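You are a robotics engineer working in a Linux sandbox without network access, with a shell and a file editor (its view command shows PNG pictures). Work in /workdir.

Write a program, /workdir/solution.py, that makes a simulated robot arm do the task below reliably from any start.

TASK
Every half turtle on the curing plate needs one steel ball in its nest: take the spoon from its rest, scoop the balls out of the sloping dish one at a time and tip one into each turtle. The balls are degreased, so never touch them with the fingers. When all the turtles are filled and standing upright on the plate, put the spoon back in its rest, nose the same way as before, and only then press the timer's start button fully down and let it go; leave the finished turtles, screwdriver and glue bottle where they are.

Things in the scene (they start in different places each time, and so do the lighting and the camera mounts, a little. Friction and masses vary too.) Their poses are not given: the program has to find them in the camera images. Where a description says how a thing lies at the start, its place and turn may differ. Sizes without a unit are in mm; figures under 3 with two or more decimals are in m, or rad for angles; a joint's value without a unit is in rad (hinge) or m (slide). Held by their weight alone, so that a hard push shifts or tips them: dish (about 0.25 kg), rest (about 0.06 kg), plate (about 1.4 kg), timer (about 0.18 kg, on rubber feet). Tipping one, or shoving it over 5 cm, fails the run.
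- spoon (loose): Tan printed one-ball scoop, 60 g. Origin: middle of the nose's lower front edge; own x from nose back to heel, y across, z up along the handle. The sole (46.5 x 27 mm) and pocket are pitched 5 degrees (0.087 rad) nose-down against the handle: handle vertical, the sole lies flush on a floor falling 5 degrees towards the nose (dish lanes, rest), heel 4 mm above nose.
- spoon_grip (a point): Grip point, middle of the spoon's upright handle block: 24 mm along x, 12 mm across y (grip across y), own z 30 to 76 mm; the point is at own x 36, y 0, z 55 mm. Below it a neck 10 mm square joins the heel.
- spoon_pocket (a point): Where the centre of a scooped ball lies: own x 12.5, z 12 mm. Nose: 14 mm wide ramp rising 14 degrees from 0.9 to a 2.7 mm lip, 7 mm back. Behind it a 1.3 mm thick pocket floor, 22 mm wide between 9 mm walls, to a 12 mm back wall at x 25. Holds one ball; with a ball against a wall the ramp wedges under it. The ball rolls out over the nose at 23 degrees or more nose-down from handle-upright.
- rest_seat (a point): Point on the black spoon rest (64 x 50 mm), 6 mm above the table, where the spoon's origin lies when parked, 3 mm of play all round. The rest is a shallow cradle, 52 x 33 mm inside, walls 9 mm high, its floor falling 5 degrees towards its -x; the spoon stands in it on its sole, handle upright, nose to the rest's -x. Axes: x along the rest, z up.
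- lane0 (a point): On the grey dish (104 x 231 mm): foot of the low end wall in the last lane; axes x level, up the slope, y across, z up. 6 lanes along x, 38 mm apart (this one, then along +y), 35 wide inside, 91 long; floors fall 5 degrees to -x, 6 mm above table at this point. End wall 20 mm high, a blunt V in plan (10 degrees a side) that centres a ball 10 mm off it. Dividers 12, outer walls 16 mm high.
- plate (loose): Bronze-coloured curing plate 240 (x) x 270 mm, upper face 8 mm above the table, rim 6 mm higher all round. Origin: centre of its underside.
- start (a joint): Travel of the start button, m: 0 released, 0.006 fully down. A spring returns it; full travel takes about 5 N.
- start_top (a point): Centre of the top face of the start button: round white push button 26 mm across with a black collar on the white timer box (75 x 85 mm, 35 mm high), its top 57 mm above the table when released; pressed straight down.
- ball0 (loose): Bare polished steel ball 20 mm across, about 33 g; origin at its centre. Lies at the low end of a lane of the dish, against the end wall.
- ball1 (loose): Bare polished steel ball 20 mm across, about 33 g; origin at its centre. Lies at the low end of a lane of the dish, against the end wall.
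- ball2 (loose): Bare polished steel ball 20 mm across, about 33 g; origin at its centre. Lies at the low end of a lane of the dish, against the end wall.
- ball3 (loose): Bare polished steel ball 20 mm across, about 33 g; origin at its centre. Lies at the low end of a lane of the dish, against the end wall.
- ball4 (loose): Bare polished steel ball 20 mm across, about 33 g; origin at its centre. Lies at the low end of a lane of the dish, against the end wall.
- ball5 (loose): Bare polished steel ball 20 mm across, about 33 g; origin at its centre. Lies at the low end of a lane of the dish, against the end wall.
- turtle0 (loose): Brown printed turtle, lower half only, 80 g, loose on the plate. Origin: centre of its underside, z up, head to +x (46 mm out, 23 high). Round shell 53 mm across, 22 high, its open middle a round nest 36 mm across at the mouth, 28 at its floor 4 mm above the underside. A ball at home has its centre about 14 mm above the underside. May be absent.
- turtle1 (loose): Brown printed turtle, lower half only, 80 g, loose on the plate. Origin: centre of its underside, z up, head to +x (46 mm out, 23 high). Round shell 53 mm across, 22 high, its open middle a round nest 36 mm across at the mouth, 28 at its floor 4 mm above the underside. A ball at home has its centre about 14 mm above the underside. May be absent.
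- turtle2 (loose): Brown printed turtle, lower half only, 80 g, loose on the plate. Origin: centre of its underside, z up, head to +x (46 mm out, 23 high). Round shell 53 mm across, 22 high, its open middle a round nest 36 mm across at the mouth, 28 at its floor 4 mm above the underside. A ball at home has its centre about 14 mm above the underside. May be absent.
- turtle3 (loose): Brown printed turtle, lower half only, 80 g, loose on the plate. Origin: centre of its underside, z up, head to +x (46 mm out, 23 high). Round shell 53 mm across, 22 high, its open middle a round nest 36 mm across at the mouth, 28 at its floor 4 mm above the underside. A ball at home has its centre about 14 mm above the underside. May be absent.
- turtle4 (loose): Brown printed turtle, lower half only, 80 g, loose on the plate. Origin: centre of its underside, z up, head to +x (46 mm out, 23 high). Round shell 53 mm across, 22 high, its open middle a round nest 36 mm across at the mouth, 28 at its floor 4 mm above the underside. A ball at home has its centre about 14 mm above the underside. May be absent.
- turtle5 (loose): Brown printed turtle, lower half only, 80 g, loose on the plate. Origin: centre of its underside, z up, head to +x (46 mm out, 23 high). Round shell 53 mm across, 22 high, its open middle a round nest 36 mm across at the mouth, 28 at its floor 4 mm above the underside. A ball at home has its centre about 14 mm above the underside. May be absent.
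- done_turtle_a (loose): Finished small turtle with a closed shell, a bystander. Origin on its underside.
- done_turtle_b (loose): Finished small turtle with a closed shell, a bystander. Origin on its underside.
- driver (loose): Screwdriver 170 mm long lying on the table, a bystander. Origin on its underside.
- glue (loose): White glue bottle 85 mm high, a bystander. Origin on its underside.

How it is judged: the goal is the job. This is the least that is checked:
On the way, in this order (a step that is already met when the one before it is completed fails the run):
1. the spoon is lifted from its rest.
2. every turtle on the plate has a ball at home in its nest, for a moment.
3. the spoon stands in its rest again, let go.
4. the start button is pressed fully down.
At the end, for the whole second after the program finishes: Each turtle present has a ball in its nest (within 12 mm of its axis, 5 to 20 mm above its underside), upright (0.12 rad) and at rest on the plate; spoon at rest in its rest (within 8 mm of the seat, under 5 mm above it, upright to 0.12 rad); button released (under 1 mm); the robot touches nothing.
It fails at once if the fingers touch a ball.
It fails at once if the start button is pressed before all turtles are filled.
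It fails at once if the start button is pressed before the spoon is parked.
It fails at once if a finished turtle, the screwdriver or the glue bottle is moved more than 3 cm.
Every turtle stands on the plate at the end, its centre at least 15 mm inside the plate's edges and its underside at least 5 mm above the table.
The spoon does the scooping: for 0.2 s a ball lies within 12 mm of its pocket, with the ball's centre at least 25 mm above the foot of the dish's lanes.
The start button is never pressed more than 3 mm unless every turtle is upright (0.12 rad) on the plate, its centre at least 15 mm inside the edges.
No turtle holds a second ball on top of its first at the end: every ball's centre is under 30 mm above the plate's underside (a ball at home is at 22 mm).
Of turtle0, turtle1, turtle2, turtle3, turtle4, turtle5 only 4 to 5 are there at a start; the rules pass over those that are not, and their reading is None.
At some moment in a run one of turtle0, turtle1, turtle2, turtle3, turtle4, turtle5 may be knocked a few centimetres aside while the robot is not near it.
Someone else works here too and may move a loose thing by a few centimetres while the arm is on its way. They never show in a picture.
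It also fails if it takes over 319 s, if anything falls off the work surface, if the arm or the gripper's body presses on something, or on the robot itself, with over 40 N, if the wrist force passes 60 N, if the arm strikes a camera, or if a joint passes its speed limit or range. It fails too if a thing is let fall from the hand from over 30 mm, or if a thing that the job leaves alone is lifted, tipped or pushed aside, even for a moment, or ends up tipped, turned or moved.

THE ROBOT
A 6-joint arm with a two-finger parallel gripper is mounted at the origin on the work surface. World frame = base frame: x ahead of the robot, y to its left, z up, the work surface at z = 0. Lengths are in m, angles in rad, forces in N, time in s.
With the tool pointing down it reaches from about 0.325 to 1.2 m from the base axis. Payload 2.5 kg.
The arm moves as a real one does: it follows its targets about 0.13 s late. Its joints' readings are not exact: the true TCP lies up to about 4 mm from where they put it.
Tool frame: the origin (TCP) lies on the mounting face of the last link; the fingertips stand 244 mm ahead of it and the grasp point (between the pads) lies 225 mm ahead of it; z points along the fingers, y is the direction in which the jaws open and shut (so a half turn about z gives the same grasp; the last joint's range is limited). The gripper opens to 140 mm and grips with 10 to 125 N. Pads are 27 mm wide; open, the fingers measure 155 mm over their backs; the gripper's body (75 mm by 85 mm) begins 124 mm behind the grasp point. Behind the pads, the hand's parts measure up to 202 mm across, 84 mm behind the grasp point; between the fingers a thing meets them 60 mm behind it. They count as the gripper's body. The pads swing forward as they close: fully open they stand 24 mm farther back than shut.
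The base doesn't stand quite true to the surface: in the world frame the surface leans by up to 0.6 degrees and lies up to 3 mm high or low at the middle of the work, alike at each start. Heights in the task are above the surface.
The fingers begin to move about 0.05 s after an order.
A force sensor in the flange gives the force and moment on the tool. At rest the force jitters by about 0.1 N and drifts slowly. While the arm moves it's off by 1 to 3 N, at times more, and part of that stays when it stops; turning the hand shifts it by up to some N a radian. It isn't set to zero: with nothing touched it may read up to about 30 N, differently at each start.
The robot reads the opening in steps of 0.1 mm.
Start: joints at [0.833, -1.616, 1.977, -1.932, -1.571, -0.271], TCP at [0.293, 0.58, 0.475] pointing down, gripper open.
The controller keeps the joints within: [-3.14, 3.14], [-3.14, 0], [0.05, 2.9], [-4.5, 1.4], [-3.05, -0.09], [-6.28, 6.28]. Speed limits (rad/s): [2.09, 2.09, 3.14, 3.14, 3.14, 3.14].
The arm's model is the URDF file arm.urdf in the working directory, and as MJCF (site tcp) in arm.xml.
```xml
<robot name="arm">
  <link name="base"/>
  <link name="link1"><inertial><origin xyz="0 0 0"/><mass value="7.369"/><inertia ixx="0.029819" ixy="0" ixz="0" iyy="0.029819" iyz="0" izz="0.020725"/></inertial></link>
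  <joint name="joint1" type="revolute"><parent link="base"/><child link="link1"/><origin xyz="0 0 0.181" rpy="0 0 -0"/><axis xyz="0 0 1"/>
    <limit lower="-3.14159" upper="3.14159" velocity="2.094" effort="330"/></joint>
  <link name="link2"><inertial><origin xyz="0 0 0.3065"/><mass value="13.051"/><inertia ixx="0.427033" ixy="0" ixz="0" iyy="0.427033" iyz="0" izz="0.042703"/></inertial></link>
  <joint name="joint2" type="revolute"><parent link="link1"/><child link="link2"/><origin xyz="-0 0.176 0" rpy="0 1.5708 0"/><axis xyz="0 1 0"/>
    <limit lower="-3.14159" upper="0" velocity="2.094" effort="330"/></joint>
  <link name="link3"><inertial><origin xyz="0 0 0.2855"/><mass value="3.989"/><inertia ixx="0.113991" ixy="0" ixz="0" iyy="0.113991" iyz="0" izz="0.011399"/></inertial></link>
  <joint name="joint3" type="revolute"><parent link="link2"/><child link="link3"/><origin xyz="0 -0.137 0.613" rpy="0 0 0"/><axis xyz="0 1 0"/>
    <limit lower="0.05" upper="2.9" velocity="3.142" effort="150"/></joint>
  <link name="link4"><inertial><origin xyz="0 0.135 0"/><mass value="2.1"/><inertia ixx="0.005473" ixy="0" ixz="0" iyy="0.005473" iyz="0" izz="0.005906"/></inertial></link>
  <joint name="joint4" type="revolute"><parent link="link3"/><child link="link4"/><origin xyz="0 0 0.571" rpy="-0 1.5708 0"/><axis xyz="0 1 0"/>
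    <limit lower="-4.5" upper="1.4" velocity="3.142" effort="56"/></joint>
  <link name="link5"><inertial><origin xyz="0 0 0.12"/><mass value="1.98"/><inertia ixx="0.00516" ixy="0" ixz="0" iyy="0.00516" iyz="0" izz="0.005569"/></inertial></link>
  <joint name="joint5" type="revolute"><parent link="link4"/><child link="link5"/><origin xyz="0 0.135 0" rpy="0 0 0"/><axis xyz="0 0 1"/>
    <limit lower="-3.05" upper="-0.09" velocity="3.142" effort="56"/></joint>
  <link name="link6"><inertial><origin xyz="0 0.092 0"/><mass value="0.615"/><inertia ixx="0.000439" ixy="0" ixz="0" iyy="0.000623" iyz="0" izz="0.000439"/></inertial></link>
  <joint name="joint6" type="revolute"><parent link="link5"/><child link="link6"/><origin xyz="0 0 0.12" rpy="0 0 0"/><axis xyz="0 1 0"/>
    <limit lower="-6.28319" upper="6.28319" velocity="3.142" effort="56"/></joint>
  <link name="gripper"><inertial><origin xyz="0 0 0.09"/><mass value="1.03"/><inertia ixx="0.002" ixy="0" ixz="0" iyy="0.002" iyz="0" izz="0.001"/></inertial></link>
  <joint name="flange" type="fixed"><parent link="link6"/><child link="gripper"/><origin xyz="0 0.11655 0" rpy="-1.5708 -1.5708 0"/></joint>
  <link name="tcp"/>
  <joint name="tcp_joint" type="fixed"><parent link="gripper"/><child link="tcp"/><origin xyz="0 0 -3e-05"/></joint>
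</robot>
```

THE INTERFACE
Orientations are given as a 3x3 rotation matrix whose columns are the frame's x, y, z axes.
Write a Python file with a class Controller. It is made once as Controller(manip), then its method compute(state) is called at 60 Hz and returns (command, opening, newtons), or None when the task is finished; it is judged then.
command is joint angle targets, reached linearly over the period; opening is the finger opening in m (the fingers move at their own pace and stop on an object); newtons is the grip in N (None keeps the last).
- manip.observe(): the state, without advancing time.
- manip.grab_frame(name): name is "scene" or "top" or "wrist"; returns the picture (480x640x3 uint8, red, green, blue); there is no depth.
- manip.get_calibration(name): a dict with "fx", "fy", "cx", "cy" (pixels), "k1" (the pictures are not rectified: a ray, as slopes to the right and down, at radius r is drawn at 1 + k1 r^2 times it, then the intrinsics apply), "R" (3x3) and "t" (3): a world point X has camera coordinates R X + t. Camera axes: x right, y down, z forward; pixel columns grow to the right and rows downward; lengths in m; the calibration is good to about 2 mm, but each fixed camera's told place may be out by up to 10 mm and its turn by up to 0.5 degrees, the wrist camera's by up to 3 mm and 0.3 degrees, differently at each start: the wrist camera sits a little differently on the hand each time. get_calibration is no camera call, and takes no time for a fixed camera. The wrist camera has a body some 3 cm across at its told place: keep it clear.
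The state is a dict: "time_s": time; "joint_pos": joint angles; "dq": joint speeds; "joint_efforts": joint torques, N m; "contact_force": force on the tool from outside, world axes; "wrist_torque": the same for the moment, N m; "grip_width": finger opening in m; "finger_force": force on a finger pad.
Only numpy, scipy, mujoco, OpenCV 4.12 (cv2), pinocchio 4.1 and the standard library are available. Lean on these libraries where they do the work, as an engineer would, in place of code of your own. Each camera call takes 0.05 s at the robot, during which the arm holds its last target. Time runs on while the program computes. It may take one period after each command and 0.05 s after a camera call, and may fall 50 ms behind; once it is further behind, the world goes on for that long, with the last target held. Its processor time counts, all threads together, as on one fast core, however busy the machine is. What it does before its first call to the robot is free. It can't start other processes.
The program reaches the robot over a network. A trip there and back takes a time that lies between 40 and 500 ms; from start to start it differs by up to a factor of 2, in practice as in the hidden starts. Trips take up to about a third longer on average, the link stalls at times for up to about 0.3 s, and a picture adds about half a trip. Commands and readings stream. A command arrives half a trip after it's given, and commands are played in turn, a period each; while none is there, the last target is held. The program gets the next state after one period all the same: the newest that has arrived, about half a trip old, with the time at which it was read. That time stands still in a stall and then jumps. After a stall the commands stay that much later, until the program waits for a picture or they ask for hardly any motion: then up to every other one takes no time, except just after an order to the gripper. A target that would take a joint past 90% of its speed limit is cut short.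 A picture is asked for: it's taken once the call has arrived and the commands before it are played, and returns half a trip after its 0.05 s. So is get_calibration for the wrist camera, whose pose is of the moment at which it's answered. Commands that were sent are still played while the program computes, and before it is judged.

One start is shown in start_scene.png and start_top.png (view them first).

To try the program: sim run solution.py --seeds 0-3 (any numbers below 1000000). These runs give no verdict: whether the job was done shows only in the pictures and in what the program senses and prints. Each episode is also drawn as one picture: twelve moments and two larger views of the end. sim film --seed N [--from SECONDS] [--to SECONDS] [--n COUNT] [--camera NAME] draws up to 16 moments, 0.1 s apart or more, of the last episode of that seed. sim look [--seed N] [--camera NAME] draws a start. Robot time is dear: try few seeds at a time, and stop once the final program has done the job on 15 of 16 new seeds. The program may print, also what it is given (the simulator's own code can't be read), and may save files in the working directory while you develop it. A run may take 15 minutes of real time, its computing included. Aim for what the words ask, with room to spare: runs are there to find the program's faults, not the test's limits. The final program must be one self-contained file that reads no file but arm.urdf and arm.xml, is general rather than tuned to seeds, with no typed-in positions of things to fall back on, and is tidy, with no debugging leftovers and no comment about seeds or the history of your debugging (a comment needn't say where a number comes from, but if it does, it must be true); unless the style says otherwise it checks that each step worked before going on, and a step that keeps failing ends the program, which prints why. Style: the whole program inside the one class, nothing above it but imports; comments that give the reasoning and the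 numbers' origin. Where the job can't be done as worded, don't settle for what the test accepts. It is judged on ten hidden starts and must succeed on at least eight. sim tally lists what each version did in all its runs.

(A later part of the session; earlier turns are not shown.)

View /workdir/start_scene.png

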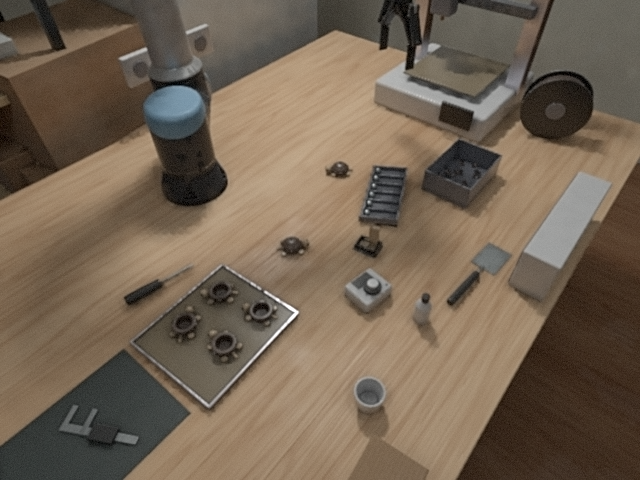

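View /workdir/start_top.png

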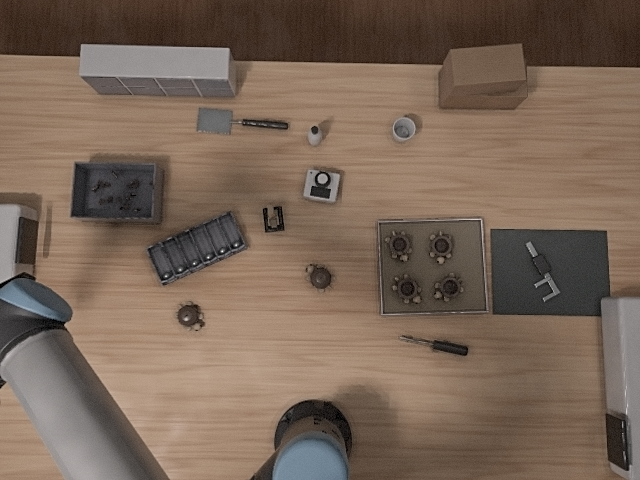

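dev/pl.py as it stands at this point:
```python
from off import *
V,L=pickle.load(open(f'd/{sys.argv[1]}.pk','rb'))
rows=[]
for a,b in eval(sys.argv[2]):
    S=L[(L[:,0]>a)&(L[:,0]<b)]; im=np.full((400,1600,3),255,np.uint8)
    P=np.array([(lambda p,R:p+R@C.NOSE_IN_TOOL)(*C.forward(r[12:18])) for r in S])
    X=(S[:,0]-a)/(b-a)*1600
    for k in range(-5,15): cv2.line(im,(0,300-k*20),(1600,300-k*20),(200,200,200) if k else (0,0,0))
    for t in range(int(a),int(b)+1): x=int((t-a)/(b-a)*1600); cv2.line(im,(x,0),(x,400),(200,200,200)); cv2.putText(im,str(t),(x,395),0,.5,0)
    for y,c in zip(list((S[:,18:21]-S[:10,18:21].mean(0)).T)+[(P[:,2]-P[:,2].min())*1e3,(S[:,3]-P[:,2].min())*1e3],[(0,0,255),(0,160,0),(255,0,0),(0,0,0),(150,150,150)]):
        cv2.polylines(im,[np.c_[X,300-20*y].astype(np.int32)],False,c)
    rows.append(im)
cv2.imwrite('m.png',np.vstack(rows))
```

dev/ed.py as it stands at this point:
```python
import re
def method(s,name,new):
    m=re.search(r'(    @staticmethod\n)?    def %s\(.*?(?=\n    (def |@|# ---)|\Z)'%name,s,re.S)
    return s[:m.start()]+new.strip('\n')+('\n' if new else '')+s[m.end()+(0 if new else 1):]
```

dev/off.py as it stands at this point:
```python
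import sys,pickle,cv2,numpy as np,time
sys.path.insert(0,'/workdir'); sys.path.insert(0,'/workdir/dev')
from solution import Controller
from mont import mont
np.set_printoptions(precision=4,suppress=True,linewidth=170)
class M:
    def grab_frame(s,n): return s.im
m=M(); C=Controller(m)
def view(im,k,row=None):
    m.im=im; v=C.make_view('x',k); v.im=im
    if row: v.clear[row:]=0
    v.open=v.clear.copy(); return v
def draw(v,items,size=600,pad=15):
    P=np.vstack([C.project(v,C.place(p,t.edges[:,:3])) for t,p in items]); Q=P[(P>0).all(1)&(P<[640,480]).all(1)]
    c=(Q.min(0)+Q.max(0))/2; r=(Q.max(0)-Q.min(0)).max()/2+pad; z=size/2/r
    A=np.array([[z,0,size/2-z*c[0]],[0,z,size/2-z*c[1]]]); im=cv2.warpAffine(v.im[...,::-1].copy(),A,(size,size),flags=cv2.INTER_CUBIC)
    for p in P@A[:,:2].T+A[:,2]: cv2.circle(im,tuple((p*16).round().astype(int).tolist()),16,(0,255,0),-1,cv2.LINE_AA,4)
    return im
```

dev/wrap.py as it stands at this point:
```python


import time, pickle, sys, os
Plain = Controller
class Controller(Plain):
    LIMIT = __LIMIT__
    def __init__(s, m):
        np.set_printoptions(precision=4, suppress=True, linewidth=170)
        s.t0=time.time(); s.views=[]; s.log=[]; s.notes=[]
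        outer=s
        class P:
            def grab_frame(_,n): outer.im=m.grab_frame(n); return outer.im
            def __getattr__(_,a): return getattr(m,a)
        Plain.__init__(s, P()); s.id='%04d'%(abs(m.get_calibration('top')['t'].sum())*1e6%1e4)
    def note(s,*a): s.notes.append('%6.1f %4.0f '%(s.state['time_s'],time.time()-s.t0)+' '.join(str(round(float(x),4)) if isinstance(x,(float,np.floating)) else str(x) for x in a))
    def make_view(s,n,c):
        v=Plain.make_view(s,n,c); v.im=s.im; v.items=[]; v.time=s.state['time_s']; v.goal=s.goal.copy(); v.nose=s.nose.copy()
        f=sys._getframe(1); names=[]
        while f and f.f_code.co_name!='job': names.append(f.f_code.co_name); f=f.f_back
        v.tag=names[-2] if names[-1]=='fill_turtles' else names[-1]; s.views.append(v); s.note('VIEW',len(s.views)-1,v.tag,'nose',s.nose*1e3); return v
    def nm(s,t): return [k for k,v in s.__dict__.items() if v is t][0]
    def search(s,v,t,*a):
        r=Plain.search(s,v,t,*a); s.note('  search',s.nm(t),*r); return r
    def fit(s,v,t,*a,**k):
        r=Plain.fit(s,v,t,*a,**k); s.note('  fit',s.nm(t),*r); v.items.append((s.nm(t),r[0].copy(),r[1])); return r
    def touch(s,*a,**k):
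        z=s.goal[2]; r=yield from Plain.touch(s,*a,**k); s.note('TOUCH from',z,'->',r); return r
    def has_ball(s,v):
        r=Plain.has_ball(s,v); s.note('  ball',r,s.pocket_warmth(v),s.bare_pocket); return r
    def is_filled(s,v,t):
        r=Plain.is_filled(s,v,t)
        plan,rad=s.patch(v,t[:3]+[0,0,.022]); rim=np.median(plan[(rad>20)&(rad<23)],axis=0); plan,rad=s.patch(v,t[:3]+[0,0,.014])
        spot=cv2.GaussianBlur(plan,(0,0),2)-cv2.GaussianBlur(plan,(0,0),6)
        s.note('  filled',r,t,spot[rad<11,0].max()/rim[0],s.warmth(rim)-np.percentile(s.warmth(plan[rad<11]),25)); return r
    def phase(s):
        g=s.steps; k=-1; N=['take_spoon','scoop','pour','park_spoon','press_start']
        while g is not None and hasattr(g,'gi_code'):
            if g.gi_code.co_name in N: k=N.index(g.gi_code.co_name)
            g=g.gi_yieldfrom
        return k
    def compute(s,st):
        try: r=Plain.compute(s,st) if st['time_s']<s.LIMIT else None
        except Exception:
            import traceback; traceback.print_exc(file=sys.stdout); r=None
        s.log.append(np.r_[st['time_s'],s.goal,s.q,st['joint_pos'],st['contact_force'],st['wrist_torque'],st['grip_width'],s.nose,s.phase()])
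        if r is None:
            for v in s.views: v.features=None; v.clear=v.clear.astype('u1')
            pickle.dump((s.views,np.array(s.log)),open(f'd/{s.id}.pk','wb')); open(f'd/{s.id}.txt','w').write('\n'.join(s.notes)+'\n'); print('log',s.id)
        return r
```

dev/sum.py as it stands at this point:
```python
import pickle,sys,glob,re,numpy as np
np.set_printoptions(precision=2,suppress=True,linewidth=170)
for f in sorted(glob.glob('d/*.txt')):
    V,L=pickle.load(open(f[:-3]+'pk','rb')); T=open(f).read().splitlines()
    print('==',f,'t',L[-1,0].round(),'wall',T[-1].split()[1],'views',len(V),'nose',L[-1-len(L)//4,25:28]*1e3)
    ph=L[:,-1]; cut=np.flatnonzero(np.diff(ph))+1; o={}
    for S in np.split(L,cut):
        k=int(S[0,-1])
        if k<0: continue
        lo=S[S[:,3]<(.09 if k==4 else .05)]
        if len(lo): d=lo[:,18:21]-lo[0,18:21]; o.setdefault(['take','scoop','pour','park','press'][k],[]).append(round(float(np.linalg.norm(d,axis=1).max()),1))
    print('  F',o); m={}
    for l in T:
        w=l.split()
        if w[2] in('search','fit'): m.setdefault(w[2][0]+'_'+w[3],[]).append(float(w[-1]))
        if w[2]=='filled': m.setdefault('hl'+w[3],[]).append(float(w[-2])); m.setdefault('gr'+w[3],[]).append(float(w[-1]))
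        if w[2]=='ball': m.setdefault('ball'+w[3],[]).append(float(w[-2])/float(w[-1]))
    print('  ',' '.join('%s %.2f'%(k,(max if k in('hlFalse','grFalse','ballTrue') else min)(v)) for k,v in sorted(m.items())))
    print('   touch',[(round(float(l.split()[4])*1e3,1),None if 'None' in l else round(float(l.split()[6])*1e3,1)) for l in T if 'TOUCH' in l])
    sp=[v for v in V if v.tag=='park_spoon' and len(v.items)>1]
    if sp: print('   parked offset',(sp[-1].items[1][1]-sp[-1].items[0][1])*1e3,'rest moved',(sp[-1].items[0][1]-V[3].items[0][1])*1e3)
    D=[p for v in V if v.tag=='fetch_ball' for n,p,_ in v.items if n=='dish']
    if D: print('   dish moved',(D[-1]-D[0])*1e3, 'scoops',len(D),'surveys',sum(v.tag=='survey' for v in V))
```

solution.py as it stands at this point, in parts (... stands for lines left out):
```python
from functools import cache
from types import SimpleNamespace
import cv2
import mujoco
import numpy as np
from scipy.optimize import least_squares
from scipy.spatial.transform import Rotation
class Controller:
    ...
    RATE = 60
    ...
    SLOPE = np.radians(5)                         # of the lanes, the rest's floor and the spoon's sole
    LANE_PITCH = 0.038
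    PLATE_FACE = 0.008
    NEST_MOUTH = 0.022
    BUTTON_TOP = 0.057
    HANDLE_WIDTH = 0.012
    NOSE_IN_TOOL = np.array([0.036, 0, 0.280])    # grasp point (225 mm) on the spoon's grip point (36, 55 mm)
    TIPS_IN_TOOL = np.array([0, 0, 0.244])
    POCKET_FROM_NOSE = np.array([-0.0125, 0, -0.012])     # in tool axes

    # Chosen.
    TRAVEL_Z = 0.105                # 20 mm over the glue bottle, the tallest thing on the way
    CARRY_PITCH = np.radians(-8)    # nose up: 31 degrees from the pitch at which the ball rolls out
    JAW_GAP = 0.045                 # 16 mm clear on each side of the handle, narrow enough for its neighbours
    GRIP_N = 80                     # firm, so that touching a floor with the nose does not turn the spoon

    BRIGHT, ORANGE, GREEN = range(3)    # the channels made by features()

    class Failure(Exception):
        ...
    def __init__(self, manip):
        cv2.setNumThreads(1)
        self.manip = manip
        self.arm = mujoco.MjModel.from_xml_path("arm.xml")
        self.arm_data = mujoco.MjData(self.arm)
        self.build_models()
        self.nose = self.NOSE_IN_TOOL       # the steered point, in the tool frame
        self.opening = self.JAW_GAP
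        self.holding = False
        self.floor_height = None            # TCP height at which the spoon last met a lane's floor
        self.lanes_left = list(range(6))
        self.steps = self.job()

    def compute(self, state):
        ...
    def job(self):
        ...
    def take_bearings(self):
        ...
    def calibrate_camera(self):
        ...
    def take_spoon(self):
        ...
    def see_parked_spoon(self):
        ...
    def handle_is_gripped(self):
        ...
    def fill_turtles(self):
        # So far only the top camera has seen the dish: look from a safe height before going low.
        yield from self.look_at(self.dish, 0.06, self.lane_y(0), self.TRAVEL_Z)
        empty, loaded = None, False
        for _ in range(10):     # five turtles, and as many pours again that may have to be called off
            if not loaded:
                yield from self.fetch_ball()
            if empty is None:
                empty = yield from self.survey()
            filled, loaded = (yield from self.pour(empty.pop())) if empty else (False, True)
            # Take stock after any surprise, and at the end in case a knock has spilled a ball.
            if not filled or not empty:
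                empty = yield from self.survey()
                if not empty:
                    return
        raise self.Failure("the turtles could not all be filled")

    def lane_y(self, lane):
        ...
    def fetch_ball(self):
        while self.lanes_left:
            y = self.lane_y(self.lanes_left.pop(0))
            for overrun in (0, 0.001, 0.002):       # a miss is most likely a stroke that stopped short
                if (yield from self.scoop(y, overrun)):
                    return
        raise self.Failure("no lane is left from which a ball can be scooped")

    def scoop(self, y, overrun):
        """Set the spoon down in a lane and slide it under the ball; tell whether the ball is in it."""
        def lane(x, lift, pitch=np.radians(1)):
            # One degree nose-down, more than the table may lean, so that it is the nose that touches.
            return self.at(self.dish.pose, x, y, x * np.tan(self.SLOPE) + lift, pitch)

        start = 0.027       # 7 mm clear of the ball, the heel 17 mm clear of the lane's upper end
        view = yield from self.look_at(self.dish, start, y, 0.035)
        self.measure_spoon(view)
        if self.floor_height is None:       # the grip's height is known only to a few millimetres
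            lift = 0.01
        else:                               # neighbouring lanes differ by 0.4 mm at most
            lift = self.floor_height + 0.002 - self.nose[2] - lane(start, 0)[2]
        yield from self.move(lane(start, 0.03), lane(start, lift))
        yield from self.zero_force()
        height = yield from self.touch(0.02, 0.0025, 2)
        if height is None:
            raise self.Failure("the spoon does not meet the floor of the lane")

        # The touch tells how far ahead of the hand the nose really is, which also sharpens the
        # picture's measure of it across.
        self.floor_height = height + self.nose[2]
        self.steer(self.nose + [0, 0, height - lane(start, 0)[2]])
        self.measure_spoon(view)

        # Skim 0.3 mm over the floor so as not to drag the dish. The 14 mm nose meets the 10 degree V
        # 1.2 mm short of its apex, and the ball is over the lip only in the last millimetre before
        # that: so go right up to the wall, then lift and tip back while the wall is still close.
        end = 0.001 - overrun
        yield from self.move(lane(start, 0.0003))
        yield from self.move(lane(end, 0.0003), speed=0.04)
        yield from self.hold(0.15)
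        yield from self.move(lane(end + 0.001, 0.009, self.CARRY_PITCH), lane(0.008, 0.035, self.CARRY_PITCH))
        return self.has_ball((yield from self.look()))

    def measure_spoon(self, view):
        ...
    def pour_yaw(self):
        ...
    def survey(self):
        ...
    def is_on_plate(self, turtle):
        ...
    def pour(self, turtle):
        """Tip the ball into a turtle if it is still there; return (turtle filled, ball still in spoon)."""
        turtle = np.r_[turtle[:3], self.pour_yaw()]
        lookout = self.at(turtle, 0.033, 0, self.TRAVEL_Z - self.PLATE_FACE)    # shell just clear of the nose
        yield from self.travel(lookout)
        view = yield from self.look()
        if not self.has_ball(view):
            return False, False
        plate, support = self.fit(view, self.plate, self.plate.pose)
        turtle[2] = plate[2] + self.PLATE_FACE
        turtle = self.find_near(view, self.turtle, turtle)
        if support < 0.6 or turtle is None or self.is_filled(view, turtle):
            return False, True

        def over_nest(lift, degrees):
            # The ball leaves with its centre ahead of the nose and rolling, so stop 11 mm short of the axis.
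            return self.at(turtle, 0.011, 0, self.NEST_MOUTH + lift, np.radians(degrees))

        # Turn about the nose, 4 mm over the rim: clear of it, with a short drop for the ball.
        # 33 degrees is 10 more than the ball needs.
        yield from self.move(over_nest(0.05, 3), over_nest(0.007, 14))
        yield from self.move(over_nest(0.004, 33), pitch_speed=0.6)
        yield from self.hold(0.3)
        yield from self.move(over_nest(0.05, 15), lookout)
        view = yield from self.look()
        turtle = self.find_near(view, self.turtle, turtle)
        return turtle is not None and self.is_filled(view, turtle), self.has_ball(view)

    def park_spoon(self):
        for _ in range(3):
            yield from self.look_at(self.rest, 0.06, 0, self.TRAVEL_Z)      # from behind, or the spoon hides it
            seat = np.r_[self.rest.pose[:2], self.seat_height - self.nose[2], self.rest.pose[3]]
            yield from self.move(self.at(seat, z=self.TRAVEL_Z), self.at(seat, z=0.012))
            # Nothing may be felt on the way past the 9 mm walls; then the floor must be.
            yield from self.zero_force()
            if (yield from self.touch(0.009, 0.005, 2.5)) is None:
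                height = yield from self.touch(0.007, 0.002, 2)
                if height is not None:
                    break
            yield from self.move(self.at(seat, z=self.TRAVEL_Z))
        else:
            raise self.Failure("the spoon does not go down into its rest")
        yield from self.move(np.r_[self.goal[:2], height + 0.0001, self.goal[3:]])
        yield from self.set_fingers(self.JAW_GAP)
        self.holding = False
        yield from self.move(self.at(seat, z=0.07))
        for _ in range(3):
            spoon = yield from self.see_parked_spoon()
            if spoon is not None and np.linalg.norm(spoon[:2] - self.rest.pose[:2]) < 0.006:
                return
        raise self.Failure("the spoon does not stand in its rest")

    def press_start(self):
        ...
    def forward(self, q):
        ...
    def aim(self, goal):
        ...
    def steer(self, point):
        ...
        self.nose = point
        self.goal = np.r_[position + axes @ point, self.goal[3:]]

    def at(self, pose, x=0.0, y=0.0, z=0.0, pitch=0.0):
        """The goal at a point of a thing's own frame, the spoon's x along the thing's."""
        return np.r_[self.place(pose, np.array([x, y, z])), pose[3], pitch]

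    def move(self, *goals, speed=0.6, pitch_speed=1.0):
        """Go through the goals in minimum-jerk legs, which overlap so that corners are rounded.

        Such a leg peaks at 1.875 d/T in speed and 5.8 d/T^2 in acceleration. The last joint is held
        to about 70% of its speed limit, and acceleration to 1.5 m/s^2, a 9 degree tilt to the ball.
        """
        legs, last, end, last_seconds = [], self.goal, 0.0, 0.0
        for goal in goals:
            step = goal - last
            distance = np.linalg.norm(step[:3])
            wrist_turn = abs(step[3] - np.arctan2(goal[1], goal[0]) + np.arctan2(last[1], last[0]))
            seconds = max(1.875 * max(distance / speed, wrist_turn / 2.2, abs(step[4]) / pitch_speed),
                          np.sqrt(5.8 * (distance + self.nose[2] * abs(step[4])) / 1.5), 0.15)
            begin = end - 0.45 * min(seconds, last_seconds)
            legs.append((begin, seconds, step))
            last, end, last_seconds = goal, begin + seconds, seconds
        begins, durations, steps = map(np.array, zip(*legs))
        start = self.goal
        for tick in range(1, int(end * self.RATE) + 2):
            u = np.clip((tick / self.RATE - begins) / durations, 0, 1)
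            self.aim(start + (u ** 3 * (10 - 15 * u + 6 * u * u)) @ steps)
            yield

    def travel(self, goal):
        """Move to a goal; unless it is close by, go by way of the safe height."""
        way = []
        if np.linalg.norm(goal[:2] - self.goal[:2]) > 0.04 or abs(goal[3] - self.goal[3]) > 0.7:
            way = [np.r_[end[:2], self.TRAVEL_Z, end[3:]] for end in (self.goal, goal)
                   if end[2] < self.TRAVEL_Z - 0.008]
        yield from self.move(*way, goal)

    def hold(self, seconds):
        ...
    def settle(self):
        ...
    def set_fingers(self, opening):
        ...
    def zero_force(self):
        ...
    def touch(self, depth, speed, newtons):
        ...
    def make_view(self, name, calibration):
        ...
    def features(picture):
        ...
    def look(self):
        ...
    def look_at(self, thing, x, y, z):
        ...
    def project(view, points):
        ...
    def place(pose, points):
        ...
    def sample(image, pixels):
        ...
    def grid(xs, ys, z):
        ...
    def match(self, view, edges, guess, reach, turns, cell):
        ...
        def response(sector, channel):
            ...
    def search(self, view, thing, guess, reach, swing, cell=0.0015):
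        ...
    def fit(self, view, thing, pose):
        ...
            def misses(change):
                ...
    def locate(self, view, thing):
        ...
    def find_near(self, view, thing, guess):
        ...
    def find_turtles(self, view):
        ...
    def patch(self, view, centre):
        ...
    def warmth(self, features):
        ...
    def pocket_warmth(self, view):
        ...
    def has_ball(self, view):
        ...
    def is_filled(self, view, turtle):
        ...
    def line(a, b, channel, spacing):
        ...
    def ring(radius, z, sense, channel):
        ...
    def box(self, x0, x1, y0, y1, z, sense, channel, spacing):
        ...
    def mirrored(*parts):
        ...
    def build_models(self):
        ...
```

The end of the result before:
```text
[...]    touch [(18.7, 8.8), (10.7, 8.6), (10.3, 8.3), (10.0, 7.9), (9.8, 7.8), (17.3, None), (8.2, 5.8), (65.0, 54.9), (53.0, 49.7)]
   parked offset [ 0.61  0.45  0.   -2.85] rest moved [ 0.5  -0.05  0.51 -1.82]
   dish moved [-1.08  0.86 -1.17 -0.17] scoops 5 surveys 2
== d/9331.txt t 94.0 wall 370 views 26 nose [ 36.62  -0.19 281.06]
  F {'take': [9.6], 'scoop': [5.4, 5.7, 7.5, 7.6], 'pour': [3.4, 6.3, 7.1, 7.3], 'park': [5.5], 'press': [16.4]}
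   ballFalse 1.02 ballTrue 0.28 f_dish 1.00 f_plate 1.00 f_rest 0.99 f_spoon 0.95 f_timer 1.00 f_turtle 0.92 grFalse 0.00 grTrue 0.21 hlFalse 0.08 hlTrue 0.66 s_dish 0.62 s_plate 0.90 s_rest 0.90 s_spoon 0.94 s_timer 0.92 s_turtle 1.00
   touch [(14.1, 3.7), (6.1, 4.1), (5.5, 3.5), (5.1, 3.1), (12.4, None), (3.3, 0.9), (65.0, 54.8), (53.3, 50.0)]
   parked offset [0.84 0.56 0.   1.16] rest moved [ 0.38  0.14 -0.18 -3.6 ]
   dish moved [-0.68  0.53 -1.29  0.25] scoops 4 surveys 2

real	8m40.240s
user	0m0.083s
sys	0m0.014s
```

```bash
cd /workdir; sed -i "s/s.id='%04d'%(abs(m.get_calibration('top')\['t'\].sum())\*1e6%1e4)/s.id=os.urandom(3).hex()/" dev/wrap.py; grep -c urandom dev/wrap.py
sed -i 's/lo=S\[S\[:,3\]<(.09 if k==4 else .05)\]/lo=S[(S[:,3]<(.09 if k==4 else .05))\&((k!=2)|(S[:,5]>.1))]/' dev/sum.py; python dev/sum.py | grep " F "
python -c "
import cv2,numpy as np
cv2.imwrite('m2.png',np.vstack([np.hstack([cv2.imread(f'pics/film_10_{i}.png')[675:] for i in p]) for p in ((4,5),(6,7))]))"
grep -E "VIEW (3|4|8|9) " d/7414.txt; python dev/pl.py 7414 "[(8.5,13),(26,31),(33,39)]"
```

View /workdir/m2.png

View /workdir/m.png

```text
1
  F {'take': [14.7], 'scoop': [10.2, 15.1, 12.9, 11.8, 13.0], 'pour': [4.6, 4.4, 4.4, 4.8, 4.1], 'park': [10.5], 'press': [19.5]}
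  F {'take': [15.6], 'scoop': [9.3, 8.5, 12.1, 7.8, 8.3], 'pour': [2.8, 3.2, 3.8, 3.0, 2.6], 'park': [6.3], 'press': [21.1]}
  F {'take': [9.6], 'scoop': [5.4, 5.7, 7.5, 7.6], 'pour': [3.4, 2.8, 2.8, 4.0], 'park': [5.5], 'press': [16.4]}
   9.1   46 VIEW 3 take_spoon nose [ 36.   0. 280.]
  13.3   58 VIEW 4 look_at nose [ 36.   0. 280.]
  27.9  118 VIEW 8 pour nose [ 37.1209  -0.1653 280.0902]
  32.0  136 VIEW 9 pour nose [ 37.1209  -0.1653 280.0902]
```

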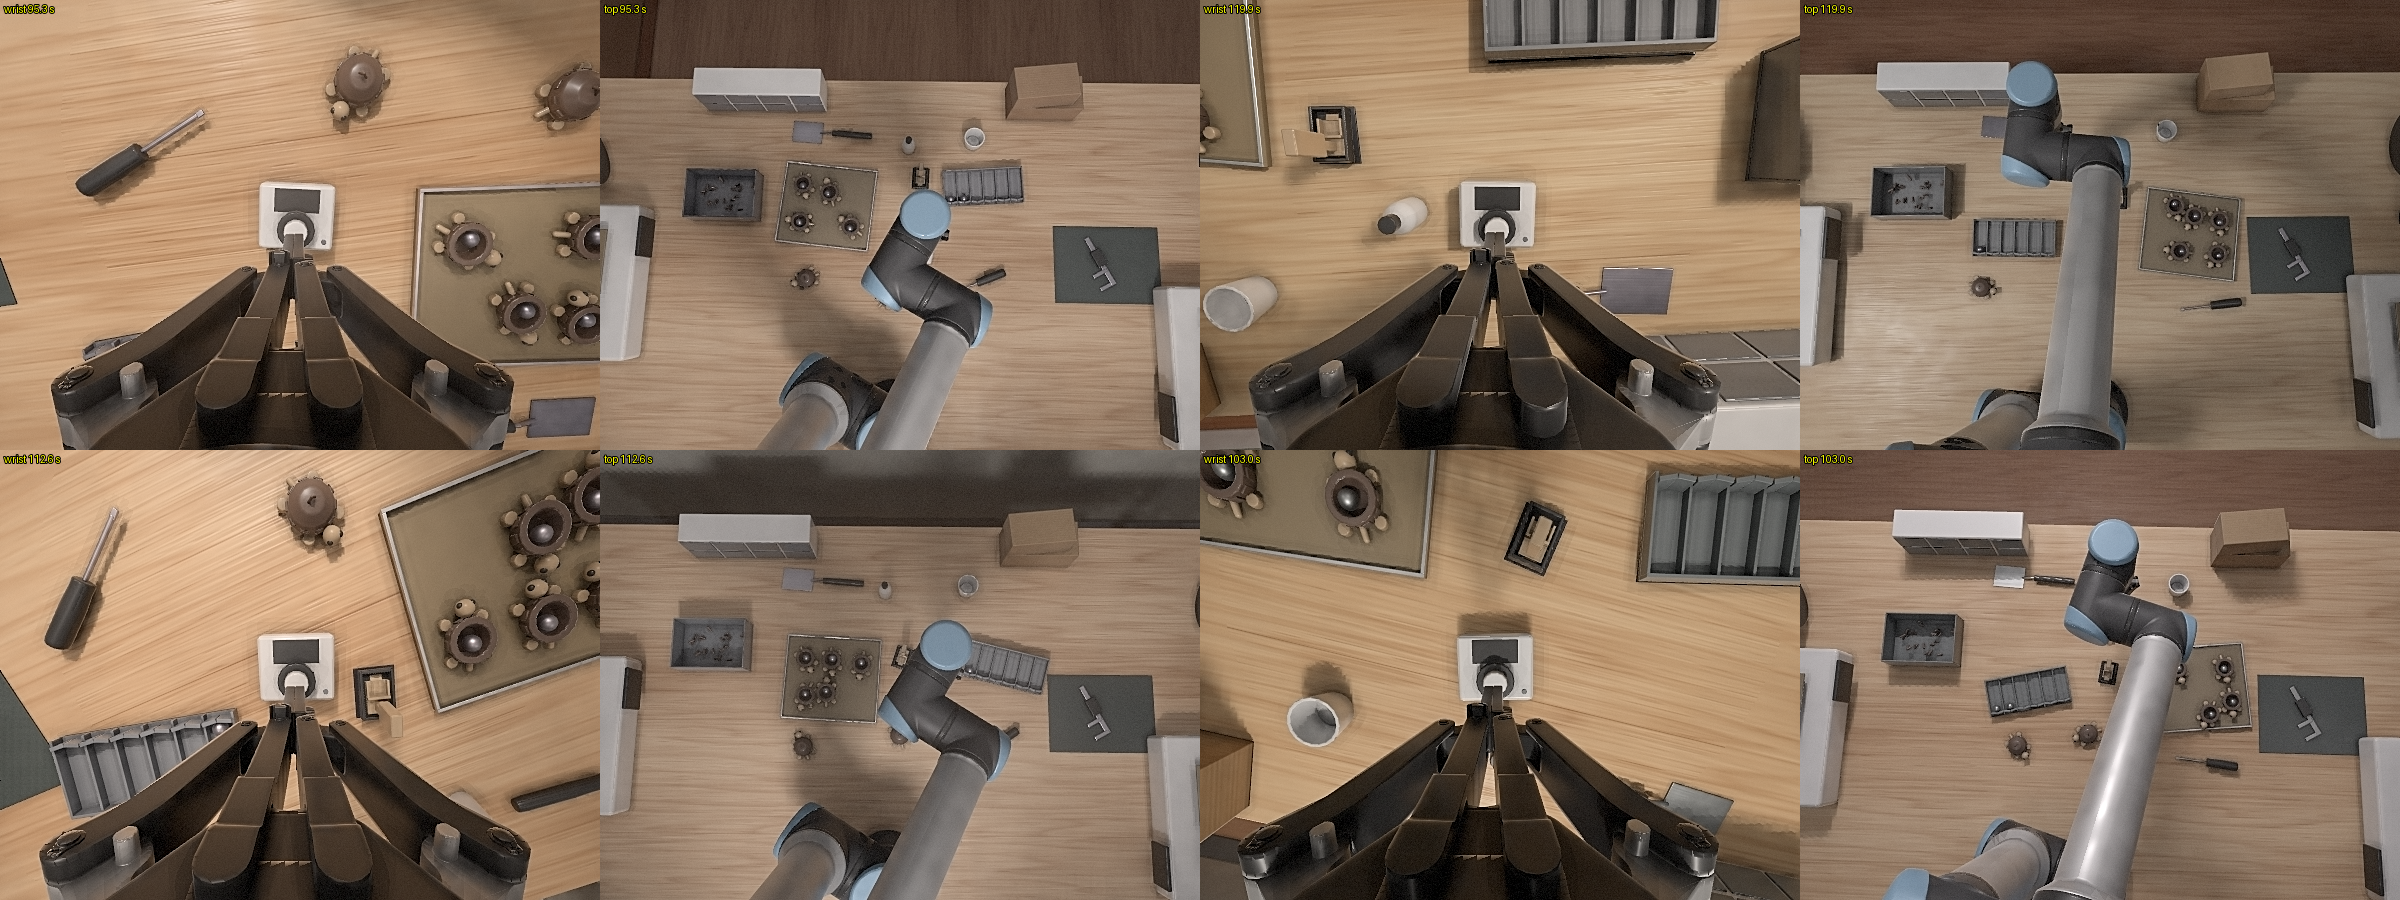

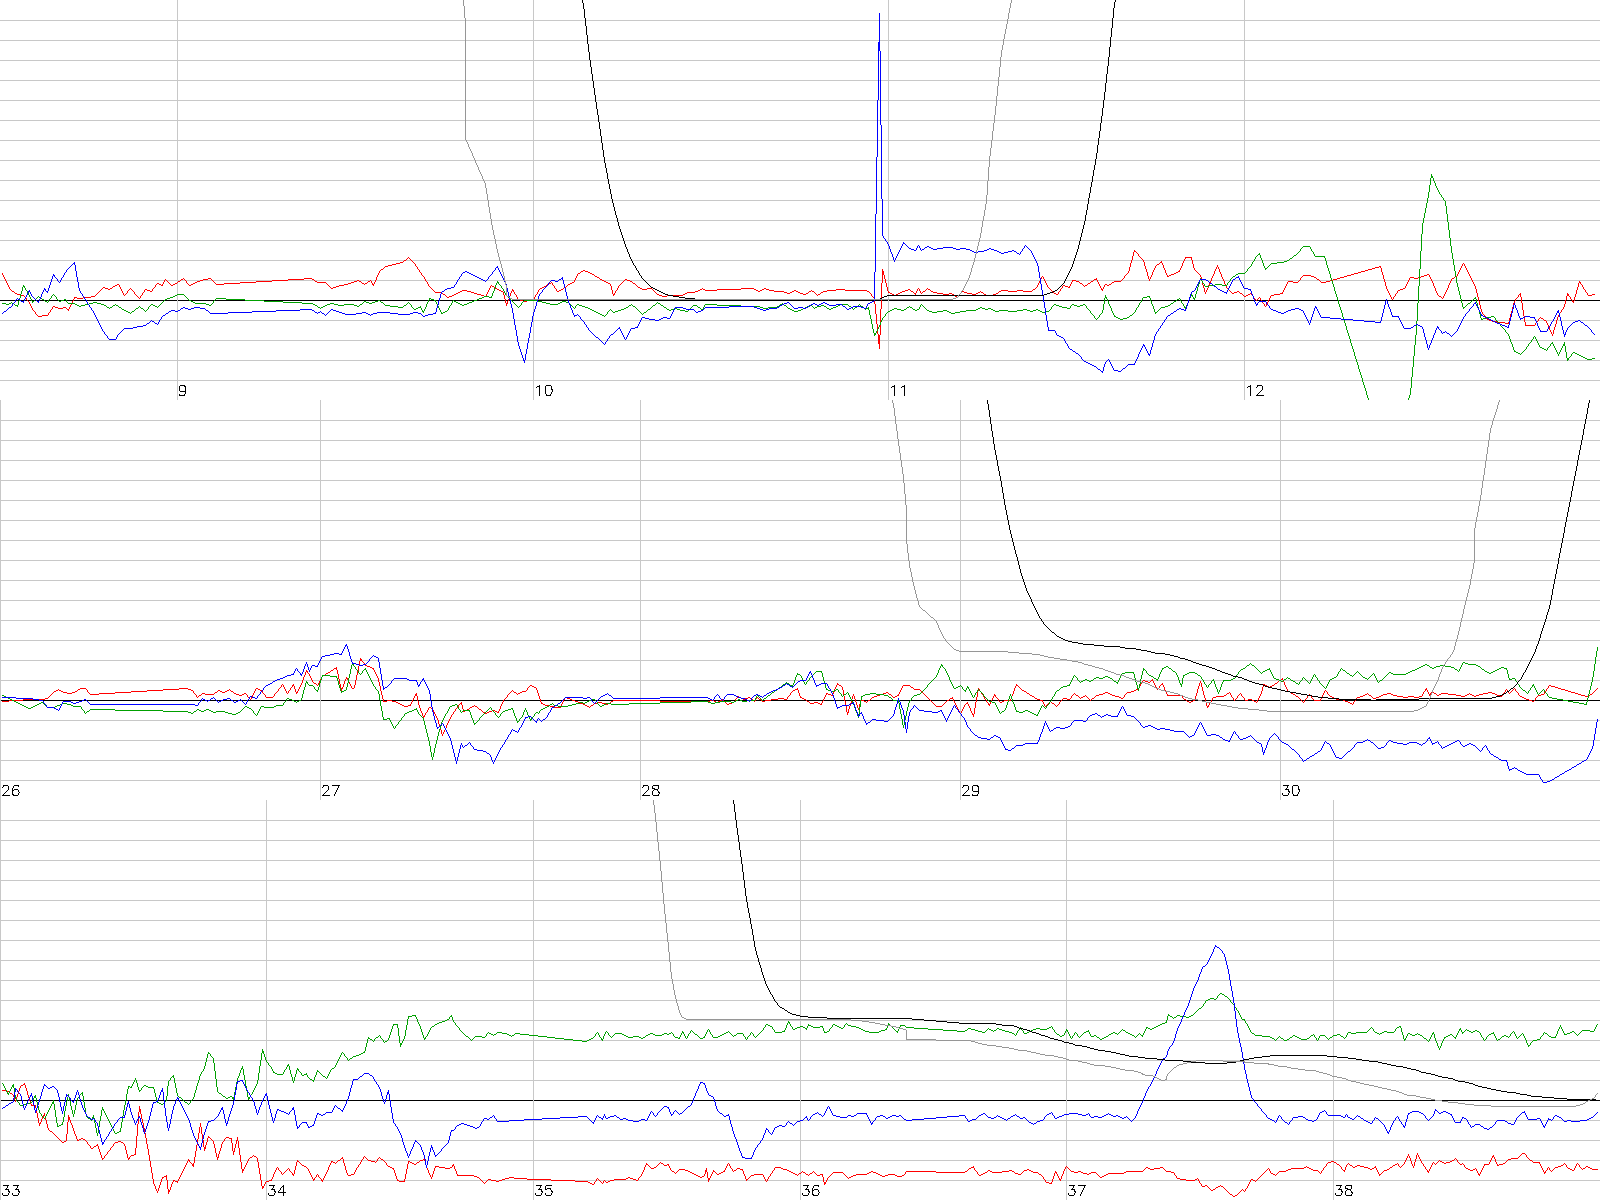

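```bash
cd /workdir; python - <<'E'
import sys; sys.path.insert(0,'dev')
from ed import method
s=open('solution.py').read()
def rep(a,b):
    global s
    assert s.count(a)==1,a
    s=s.replace(a,b)
rep("        self.holding = False\n        self.floor","        self.holding = False                # the spoon\n        self.loaded = False                 # a ball was last seen in the spoon\n        self.floor")
rep("empty, loaded = None, False","empty = None")
rep("            if not loaded:\n","            if not self.loaded:\n")
rep("filled, loaded = (yield from self.pour(empty.pop())) if empty else (False, True)","filled = bool(empty) and (yield from self.pour(empty.pop()))")
rep("                if (yield from self.scoop(y, overrun)):\n","                yield from self.scoop(y, overrun)\n                if self.loaded:\n")
rep("slide it under the ball; tell whether the ball is in it.","slide it under the ball and look whether that worked.")
rep("lane and slide it","lane, slide it") if "lane and slide it" in s else None
rep("        return self.has_ball((yield from self.look()))","        self.loaded = self.has_ball((yield from self.look()))")
rep("if it is still there; return (turtle filled, ball still in spoon).","if it is still where it was; tell whether that filled it.")
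rep("        if not self.has_ball(view):\n            return False, False\n","        self.loaded = self.has_ball(view)\n")
rep("        if support < 0.6 or turtle is None or self.is_filled(view, turtle):\n            return False, True","        if not self.loaded or support < 0.6 or turtle is None or self.is_filled(view, turtle):\n            return False")
rep("        turtle = self.find_near(view, self.turtle, turtle)\n        return turtle is not None and self.is_filled(view, turtle), self.has_ball(view)","        self.loaded = self.has_ball(view)\n        turtle = self.find_near(view, self.turtle, turtle)\n        return turtle is not None and self.is_filled(view, turtle)")
rep("def move(self, *goals, speed=0.6, pitch_speed=1.0):","def move(self, *goals, speed=0.6, pitch_speed=1.0, lean=0.0):")
rep("a 9 degree tilt to the ball.\n","a 9 degree tilt to the ball.\n        `lean` is a nose-up pitch that is added at full speed and fades with the speed's square.\n")
rep("""            self.aim(start + (u ** 3 * (10 - 15 * u + 6 * u * u)) @ steps)
""","""            goal = start + (u ** 3 * (10 - 15 * u + 6 * u * u)) @ steps
            velocity = (30 * (u - u * u) ** 2 / durations) @ steps[:, :3]
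            goal[4] -= lean * (velocity @ velocity) / speed ** 2
            self.aim(goal)
""")
rep("        yield from self.move(*way, goal)\n","""        if self.loaded:
            # A stall of the link stops and restarts the arm dead: about 6 m/s^2 was felt at 0.5 m/s.
            # At 0.45 m/s that is a tilt of up to 33 degrees to the ball; leaning back, the lip holds 41.
            yield from self.move(*way, goal, speed=0.45, lean=np.radians(18))
        else:
            yield from self.move(*way, goal)
""")
rep("TRAVEL_Z = 0.105                # 20 mm over","TRAVEL_Z = 0.11                 # 25 mm over")
rep("CARRY_PITCH = np.radians(-8)    # nose up: 31 degrees from the pitch at which the ball rolls out","LIFT_PITCH = np.radians(-8)     # nose up when leaving a lane, so that the ball settles in the pocket")
s=s.replace("CARRY_PITCH","LIFT_PITCH")
rep("lookout = self.at(turtle, 0.033, 0, self.TRAVEL_Z - self.PLATE_FACE)    # shell just clear of the nose","lookout = self.at(turtle, 0.033, 0, self.TRAVEL_Z)      # the shell shows just ahead of the nose")
rep("        way = []\n","        way = []\n")
rep("if end[2] < self.TRAVEL_Z - 0.008]","if end[2] < self.TRAVEL_Z - 0.005]")
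open('solution.py','w').write(s)
E
cat > dev/t10.py <<'E'
from off import *
rng=np.random.default_rng(0); lim=np.array([2.09,2.09,3.14,3.14,3.14,3.14]); worst=np.zeros(6); lo=np.ones(6)*9; hi=-lo; heel=1
for n in range(40):
    sg=rng.choice([-1,1]); C.q=np.array([0.833,-1.616,1.977,-1.932,-1.571,-0.271]); p,a=C.forward(C.q); C.goal=np.r_[p+a@C.nose,np.arctan2(-a[1,0],-a[0,0]),0]; C.loaded=False
    dish=np.array([rng.uniform(.40,.62),sg*rng.uniform(.08,.38),.04,rng.uniform(-.6,.6),-.14]); C.plate.pose=np.array([rng.uniform(.45,.64),-sg*rng.uniform(.1,.32),0,rng.uniform(-.25,.25)])
    tu=np.r_[C.plate.pose[:2]+rng.uniform(-.09,.09,2),.008,C.pour_yaw()]; look=C.at(tu,.033,0,C.TRAVEL_Z); sv=C.at(np.r_[C.plate.pose[:3],tu[3]],.12,0,.29)
    for g,ld in ((dish,0),(sv,1),(look,1),(C.at(tu,.011,0,.026,.58),0),(look,0),(dish,0),(look,1),(sv,1)):
        C.loaded=ld; Q=[C.q]
        for _ in C.travel(g):
            Q.append(C.q)
            if ld and min(np.hypot(*(C.goal[:2]-dish[:2])),np.hypot(*(C.goal[:2]-tu[:2])))>.05: heel=min(heel,C.goal[2]+.0465*np.sin(C.goal[4]+.087))
        Q=np.array(Q); worst=np.maximum(worst,abs(np.diff(Q,axis=0)).max(0)*60/lim); lo=np.minimum(lo,Q.min(0)); hi=np.maximum(hi,Q.max(0))
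print(worst,lo,hi,heel,sep='\n')
E
python dev/t10.py
```

```text
[0.7417 0.5641 0.395  0.5423 0.4057 0.8284]
[-1.0918 -2.0256  1.5553 -2.8631 -2.1475 -5.4586]
[ 0.833  -1.2142  2.5693 -1.504  -0.991  -0.271 ]
0.09958690769356662
```

```bash
cd /workdir; python - <<'E'
s=open('solution.py').read()
s=s.replace("to about 70% of its speed limit, and acceleration","to about 2.2 rad/s (its limit is 3.14), and acceleration").replace("The last joint is held\n        to about 2.2 rad/s (its limit is 3.14), and acceleration to 1.5 m/s^2, a 9 degree tilt to the ball.","The last joint is held\n        to about 2.2 rad/s (limit 3.14), and acceleration to 1.5 m/s^2, a 9 degree tilt to the ball.")
open('solution.py','w').write(s)
E
sed -n 92,205p solution.py; time sim run solution.py --seeds 100-103
```

```text

        # Search the table in front of the robot (x 0.3 to 0.8 m, y within 0.5 m), for things turned
        # by up to a quarter turn from facing it.
        view = self.make_view("top", self.manip.get_calibration("top"))
        for thing in (self.dish, self.rest, self.plate, self.timer):
            middle = np.array([0.55, 0, thing.height, 0])
            thing.pose, score = self.search(view, thing, middle, (0.25, 0.5), np.pi / 2, 0.003)
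            if score < 0.55:
                raise self.Failure(f"the top camera does not show the {thing.name}")

    def calibrate_camera(self):
        """Correct the wrist camera's told place from two looks at the spoon, half a turn apart.

        The camera's error turns with the hand, so it is half the difference between the sightings.
        """
        for _ in range(3):
            seen = []
            for turn in (-np.pi, 0):
                # The rest's middle is 23 mm behind its seat; the camera is about 30 mm ahead of the nose.
                middle = self.at(self.rest.pose, 0.023)[:4] + [0, 0, 0, turn]
                yield from self.travel(self.at(middle, 0.03, 0, self.TRAVEL_Z))
                view = yield from self.look()
                if self.locate(view, self.rest):
                    seen.append(self.find_near(view, self.spoon, self.rest.pose))
            if len(seen) == 2 and all(pose is not None for pose in seen):
                error = np.r_[seen[0][:2] - seen[1][:2], 0] / 2
                if np.linalg.norm(error) < 0.008:       # any more, and the spoon was moved meanwhile
                    self.camera_place += self.forward(self.q)[1].T @ error
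                    return
        raise self.Failure("the wrist camera does not find the spoon in its rest")

    def take_spoon(self):
        for _ in range(3):
            spoon = yield from self.see_parked_spoon()
            if spoon is None:
                continue
            yield from self.move(self.at(spoon, z=0.07), self.at(spoon))
            yield from self.set_fingers(0)
            if self.handle_is_gripped():
                self.holding = True
                self.seat_height = self.forward(self.q)[0][2]
                return
            yield from self.set_fingers(self.JAW_GAP)
        raise self.Failure("the spoon could not be gripped")

    def see_parked_spoon(self):
        """The spoon's pose in its rest, or None; seen with the fingertips 30 mm over the handle."""
        view = yield from self.look_at(self.rest, 0.01, 0, 0.07)
        return self.find_near(view, self.spoon, self.rest.pose)

    def handle_is_gripped(self):
        return abs(self.state["grip_width"] - self.HANDLE_WIDTH) < 0.003

    def fill_turtles(self):
        # So far only the top camera has seen the dish: look from a safe height before going low.
        yield from self.look_at(self.dish, 0.06, self.lane_y(0), self.TRAVEL_Z)
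        empty = None
        for _ in range(10):     # five turtles, and as many pours again that may have to be called off
            if not self.loaded:
                yield from self.fetch_ball()
            if empty is None:
                empty = yield from self.survey()
            filled = bool(empty) and (yield from self.pour(empty.pop()))
            # Take stock after any surprise, and at the end in case a knock has spilled a ball.
            if not filled or not empty:
                empty = yield from self.survey()
                if not empty:
                    return
        raise self.Failure("the turtles could not all be filled")

    def lane_y(self, lane):
        return (lane - 2.5) * self.LANE_PITCH

    def fetch_ball(self):
        while self.lanes_left:
            y = self.lane_y(self.lanes_left.pop(0))
            for overrun in (0, 0.001, 0.002):       # a miss is most likely a stroke that stopped short
                yield from self.scoop(y, overrun)
                if self.loaded:
                    return
        raise self.Failure("no lane is left from which a ball can be scooped")

    def scoop(self, y, overrun):
        """Set the spoon down in a lane, slide it under the ball and look whether that worked."""
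        def lane(x, lift, pitch=np.radians(1)):
            # One degree nose-down, more than the table may lean, so that it is the nose that touches.
            return self.at(self.dish.pose, x, y, x * np.tan(self.SLOPE) + lift, pitch)

        start = 0.027       # 7 mm clear of the ball, the heel 17 mm clear of the lane's upper end
        view = yield from self.look_at(self.dish, start, y, 0.035)
        self.measure_spoon(view)
        if self.floor_height is None:       # the grip's height is known only to a few millimetres
            lift = 0.01
        else:                               # neighbouring lanes differ by 0.4 mm at most
            lift = self.floor_height + 0.002 - self.nose[2] - lane(start, 0)[2]
        yield from self.move(lane(start, 0.03), lane(start, lift))
        yield from self.zero_force()
        height = yield from self.touch(0.02, 0.0025, 2)
        if height is None:
            raise self.Failure("the spoon does not meet the floor of the lane")

        # The touch tells how far ahead of the hand the nose really is, which also sharpens the
        # picture's measure of it across.
        self.floor_height = height + self.nose[2]
        self.steer(self.nose + [0, 0, height - lane(start, 0)[2]])
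        self.measure_spoon(view)

        # Skim 0.3 mm over the floor so as not to drag the dish. The 14 mm nose meets the 10 degree V
        # 1.2 mm short of its apex, and the ball is over the lip only in the last millimetre before
        # that: so go right up to the wall, then lift and tip back while the wall is still close.
        end = 0.001 - overrun
        yield from self.move(lane(start, 0.0003))
        yield from self.move(lane(end, 0.0003), speed=0.04)
        yield from self.hold(0.15)
seed 100: ran (117.52 s, 0.63 s of it while the program computed)
  peaks (forces smoothed over 0.04 s; joint_speed as a share of its limit): {'wrist_N': 19.16, 'joint_speed': 0.65}; upsets: ['turtle5 knocked at 7.1 s']
  printed:
    Done at 116 s.
seed 101: ran (104.9 s, 0.73 s of it while the program computed)
  peaks (forces smoothed over 0.04 s; joint_speed as a share of its limit): {'wrist_N': 15.74, 'joint_speed': 0.67}; upsets: ['turtle1 knocked at 32.1 s']
  printed:
    Done at 103 s.
seed 102: ran (102.59 s, 1.12 s of it while the program computed)
  peaks (forces smoothed over 0.04 s; joint_speed as a share of its limit): {'wrist_N': 21.17, 'joint_speed': 0.66}; upsets: ['turtle4 knocked at 9.4 s']
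  printed:
    Done at 101 s.
seed 103: ran (96.82 s, 2.27 s of it while the program computed)
  peaks (forces smoothed over 0.04 s; joint_speed as a share of its limit): {'wrist_N': 15.65, 'joint_speed': 0.67}; upsets: ['turtle2 knocked at 20.3 s']
  printed:
    Done at 95 s.
seed 100 drawn, picture: /workdir/pics/film_14_100.png
seed 101 drawn, picture: /workdir/pics/film_14_101.png
seed 102 drawn, picture: /workdir/pics/film_14_102.png
seed 103 drawn, picture: /workdir/pics/film_14_103.png
4 run

real	7m45.546s
user	0m0.057s
sys	0m0.004s
```

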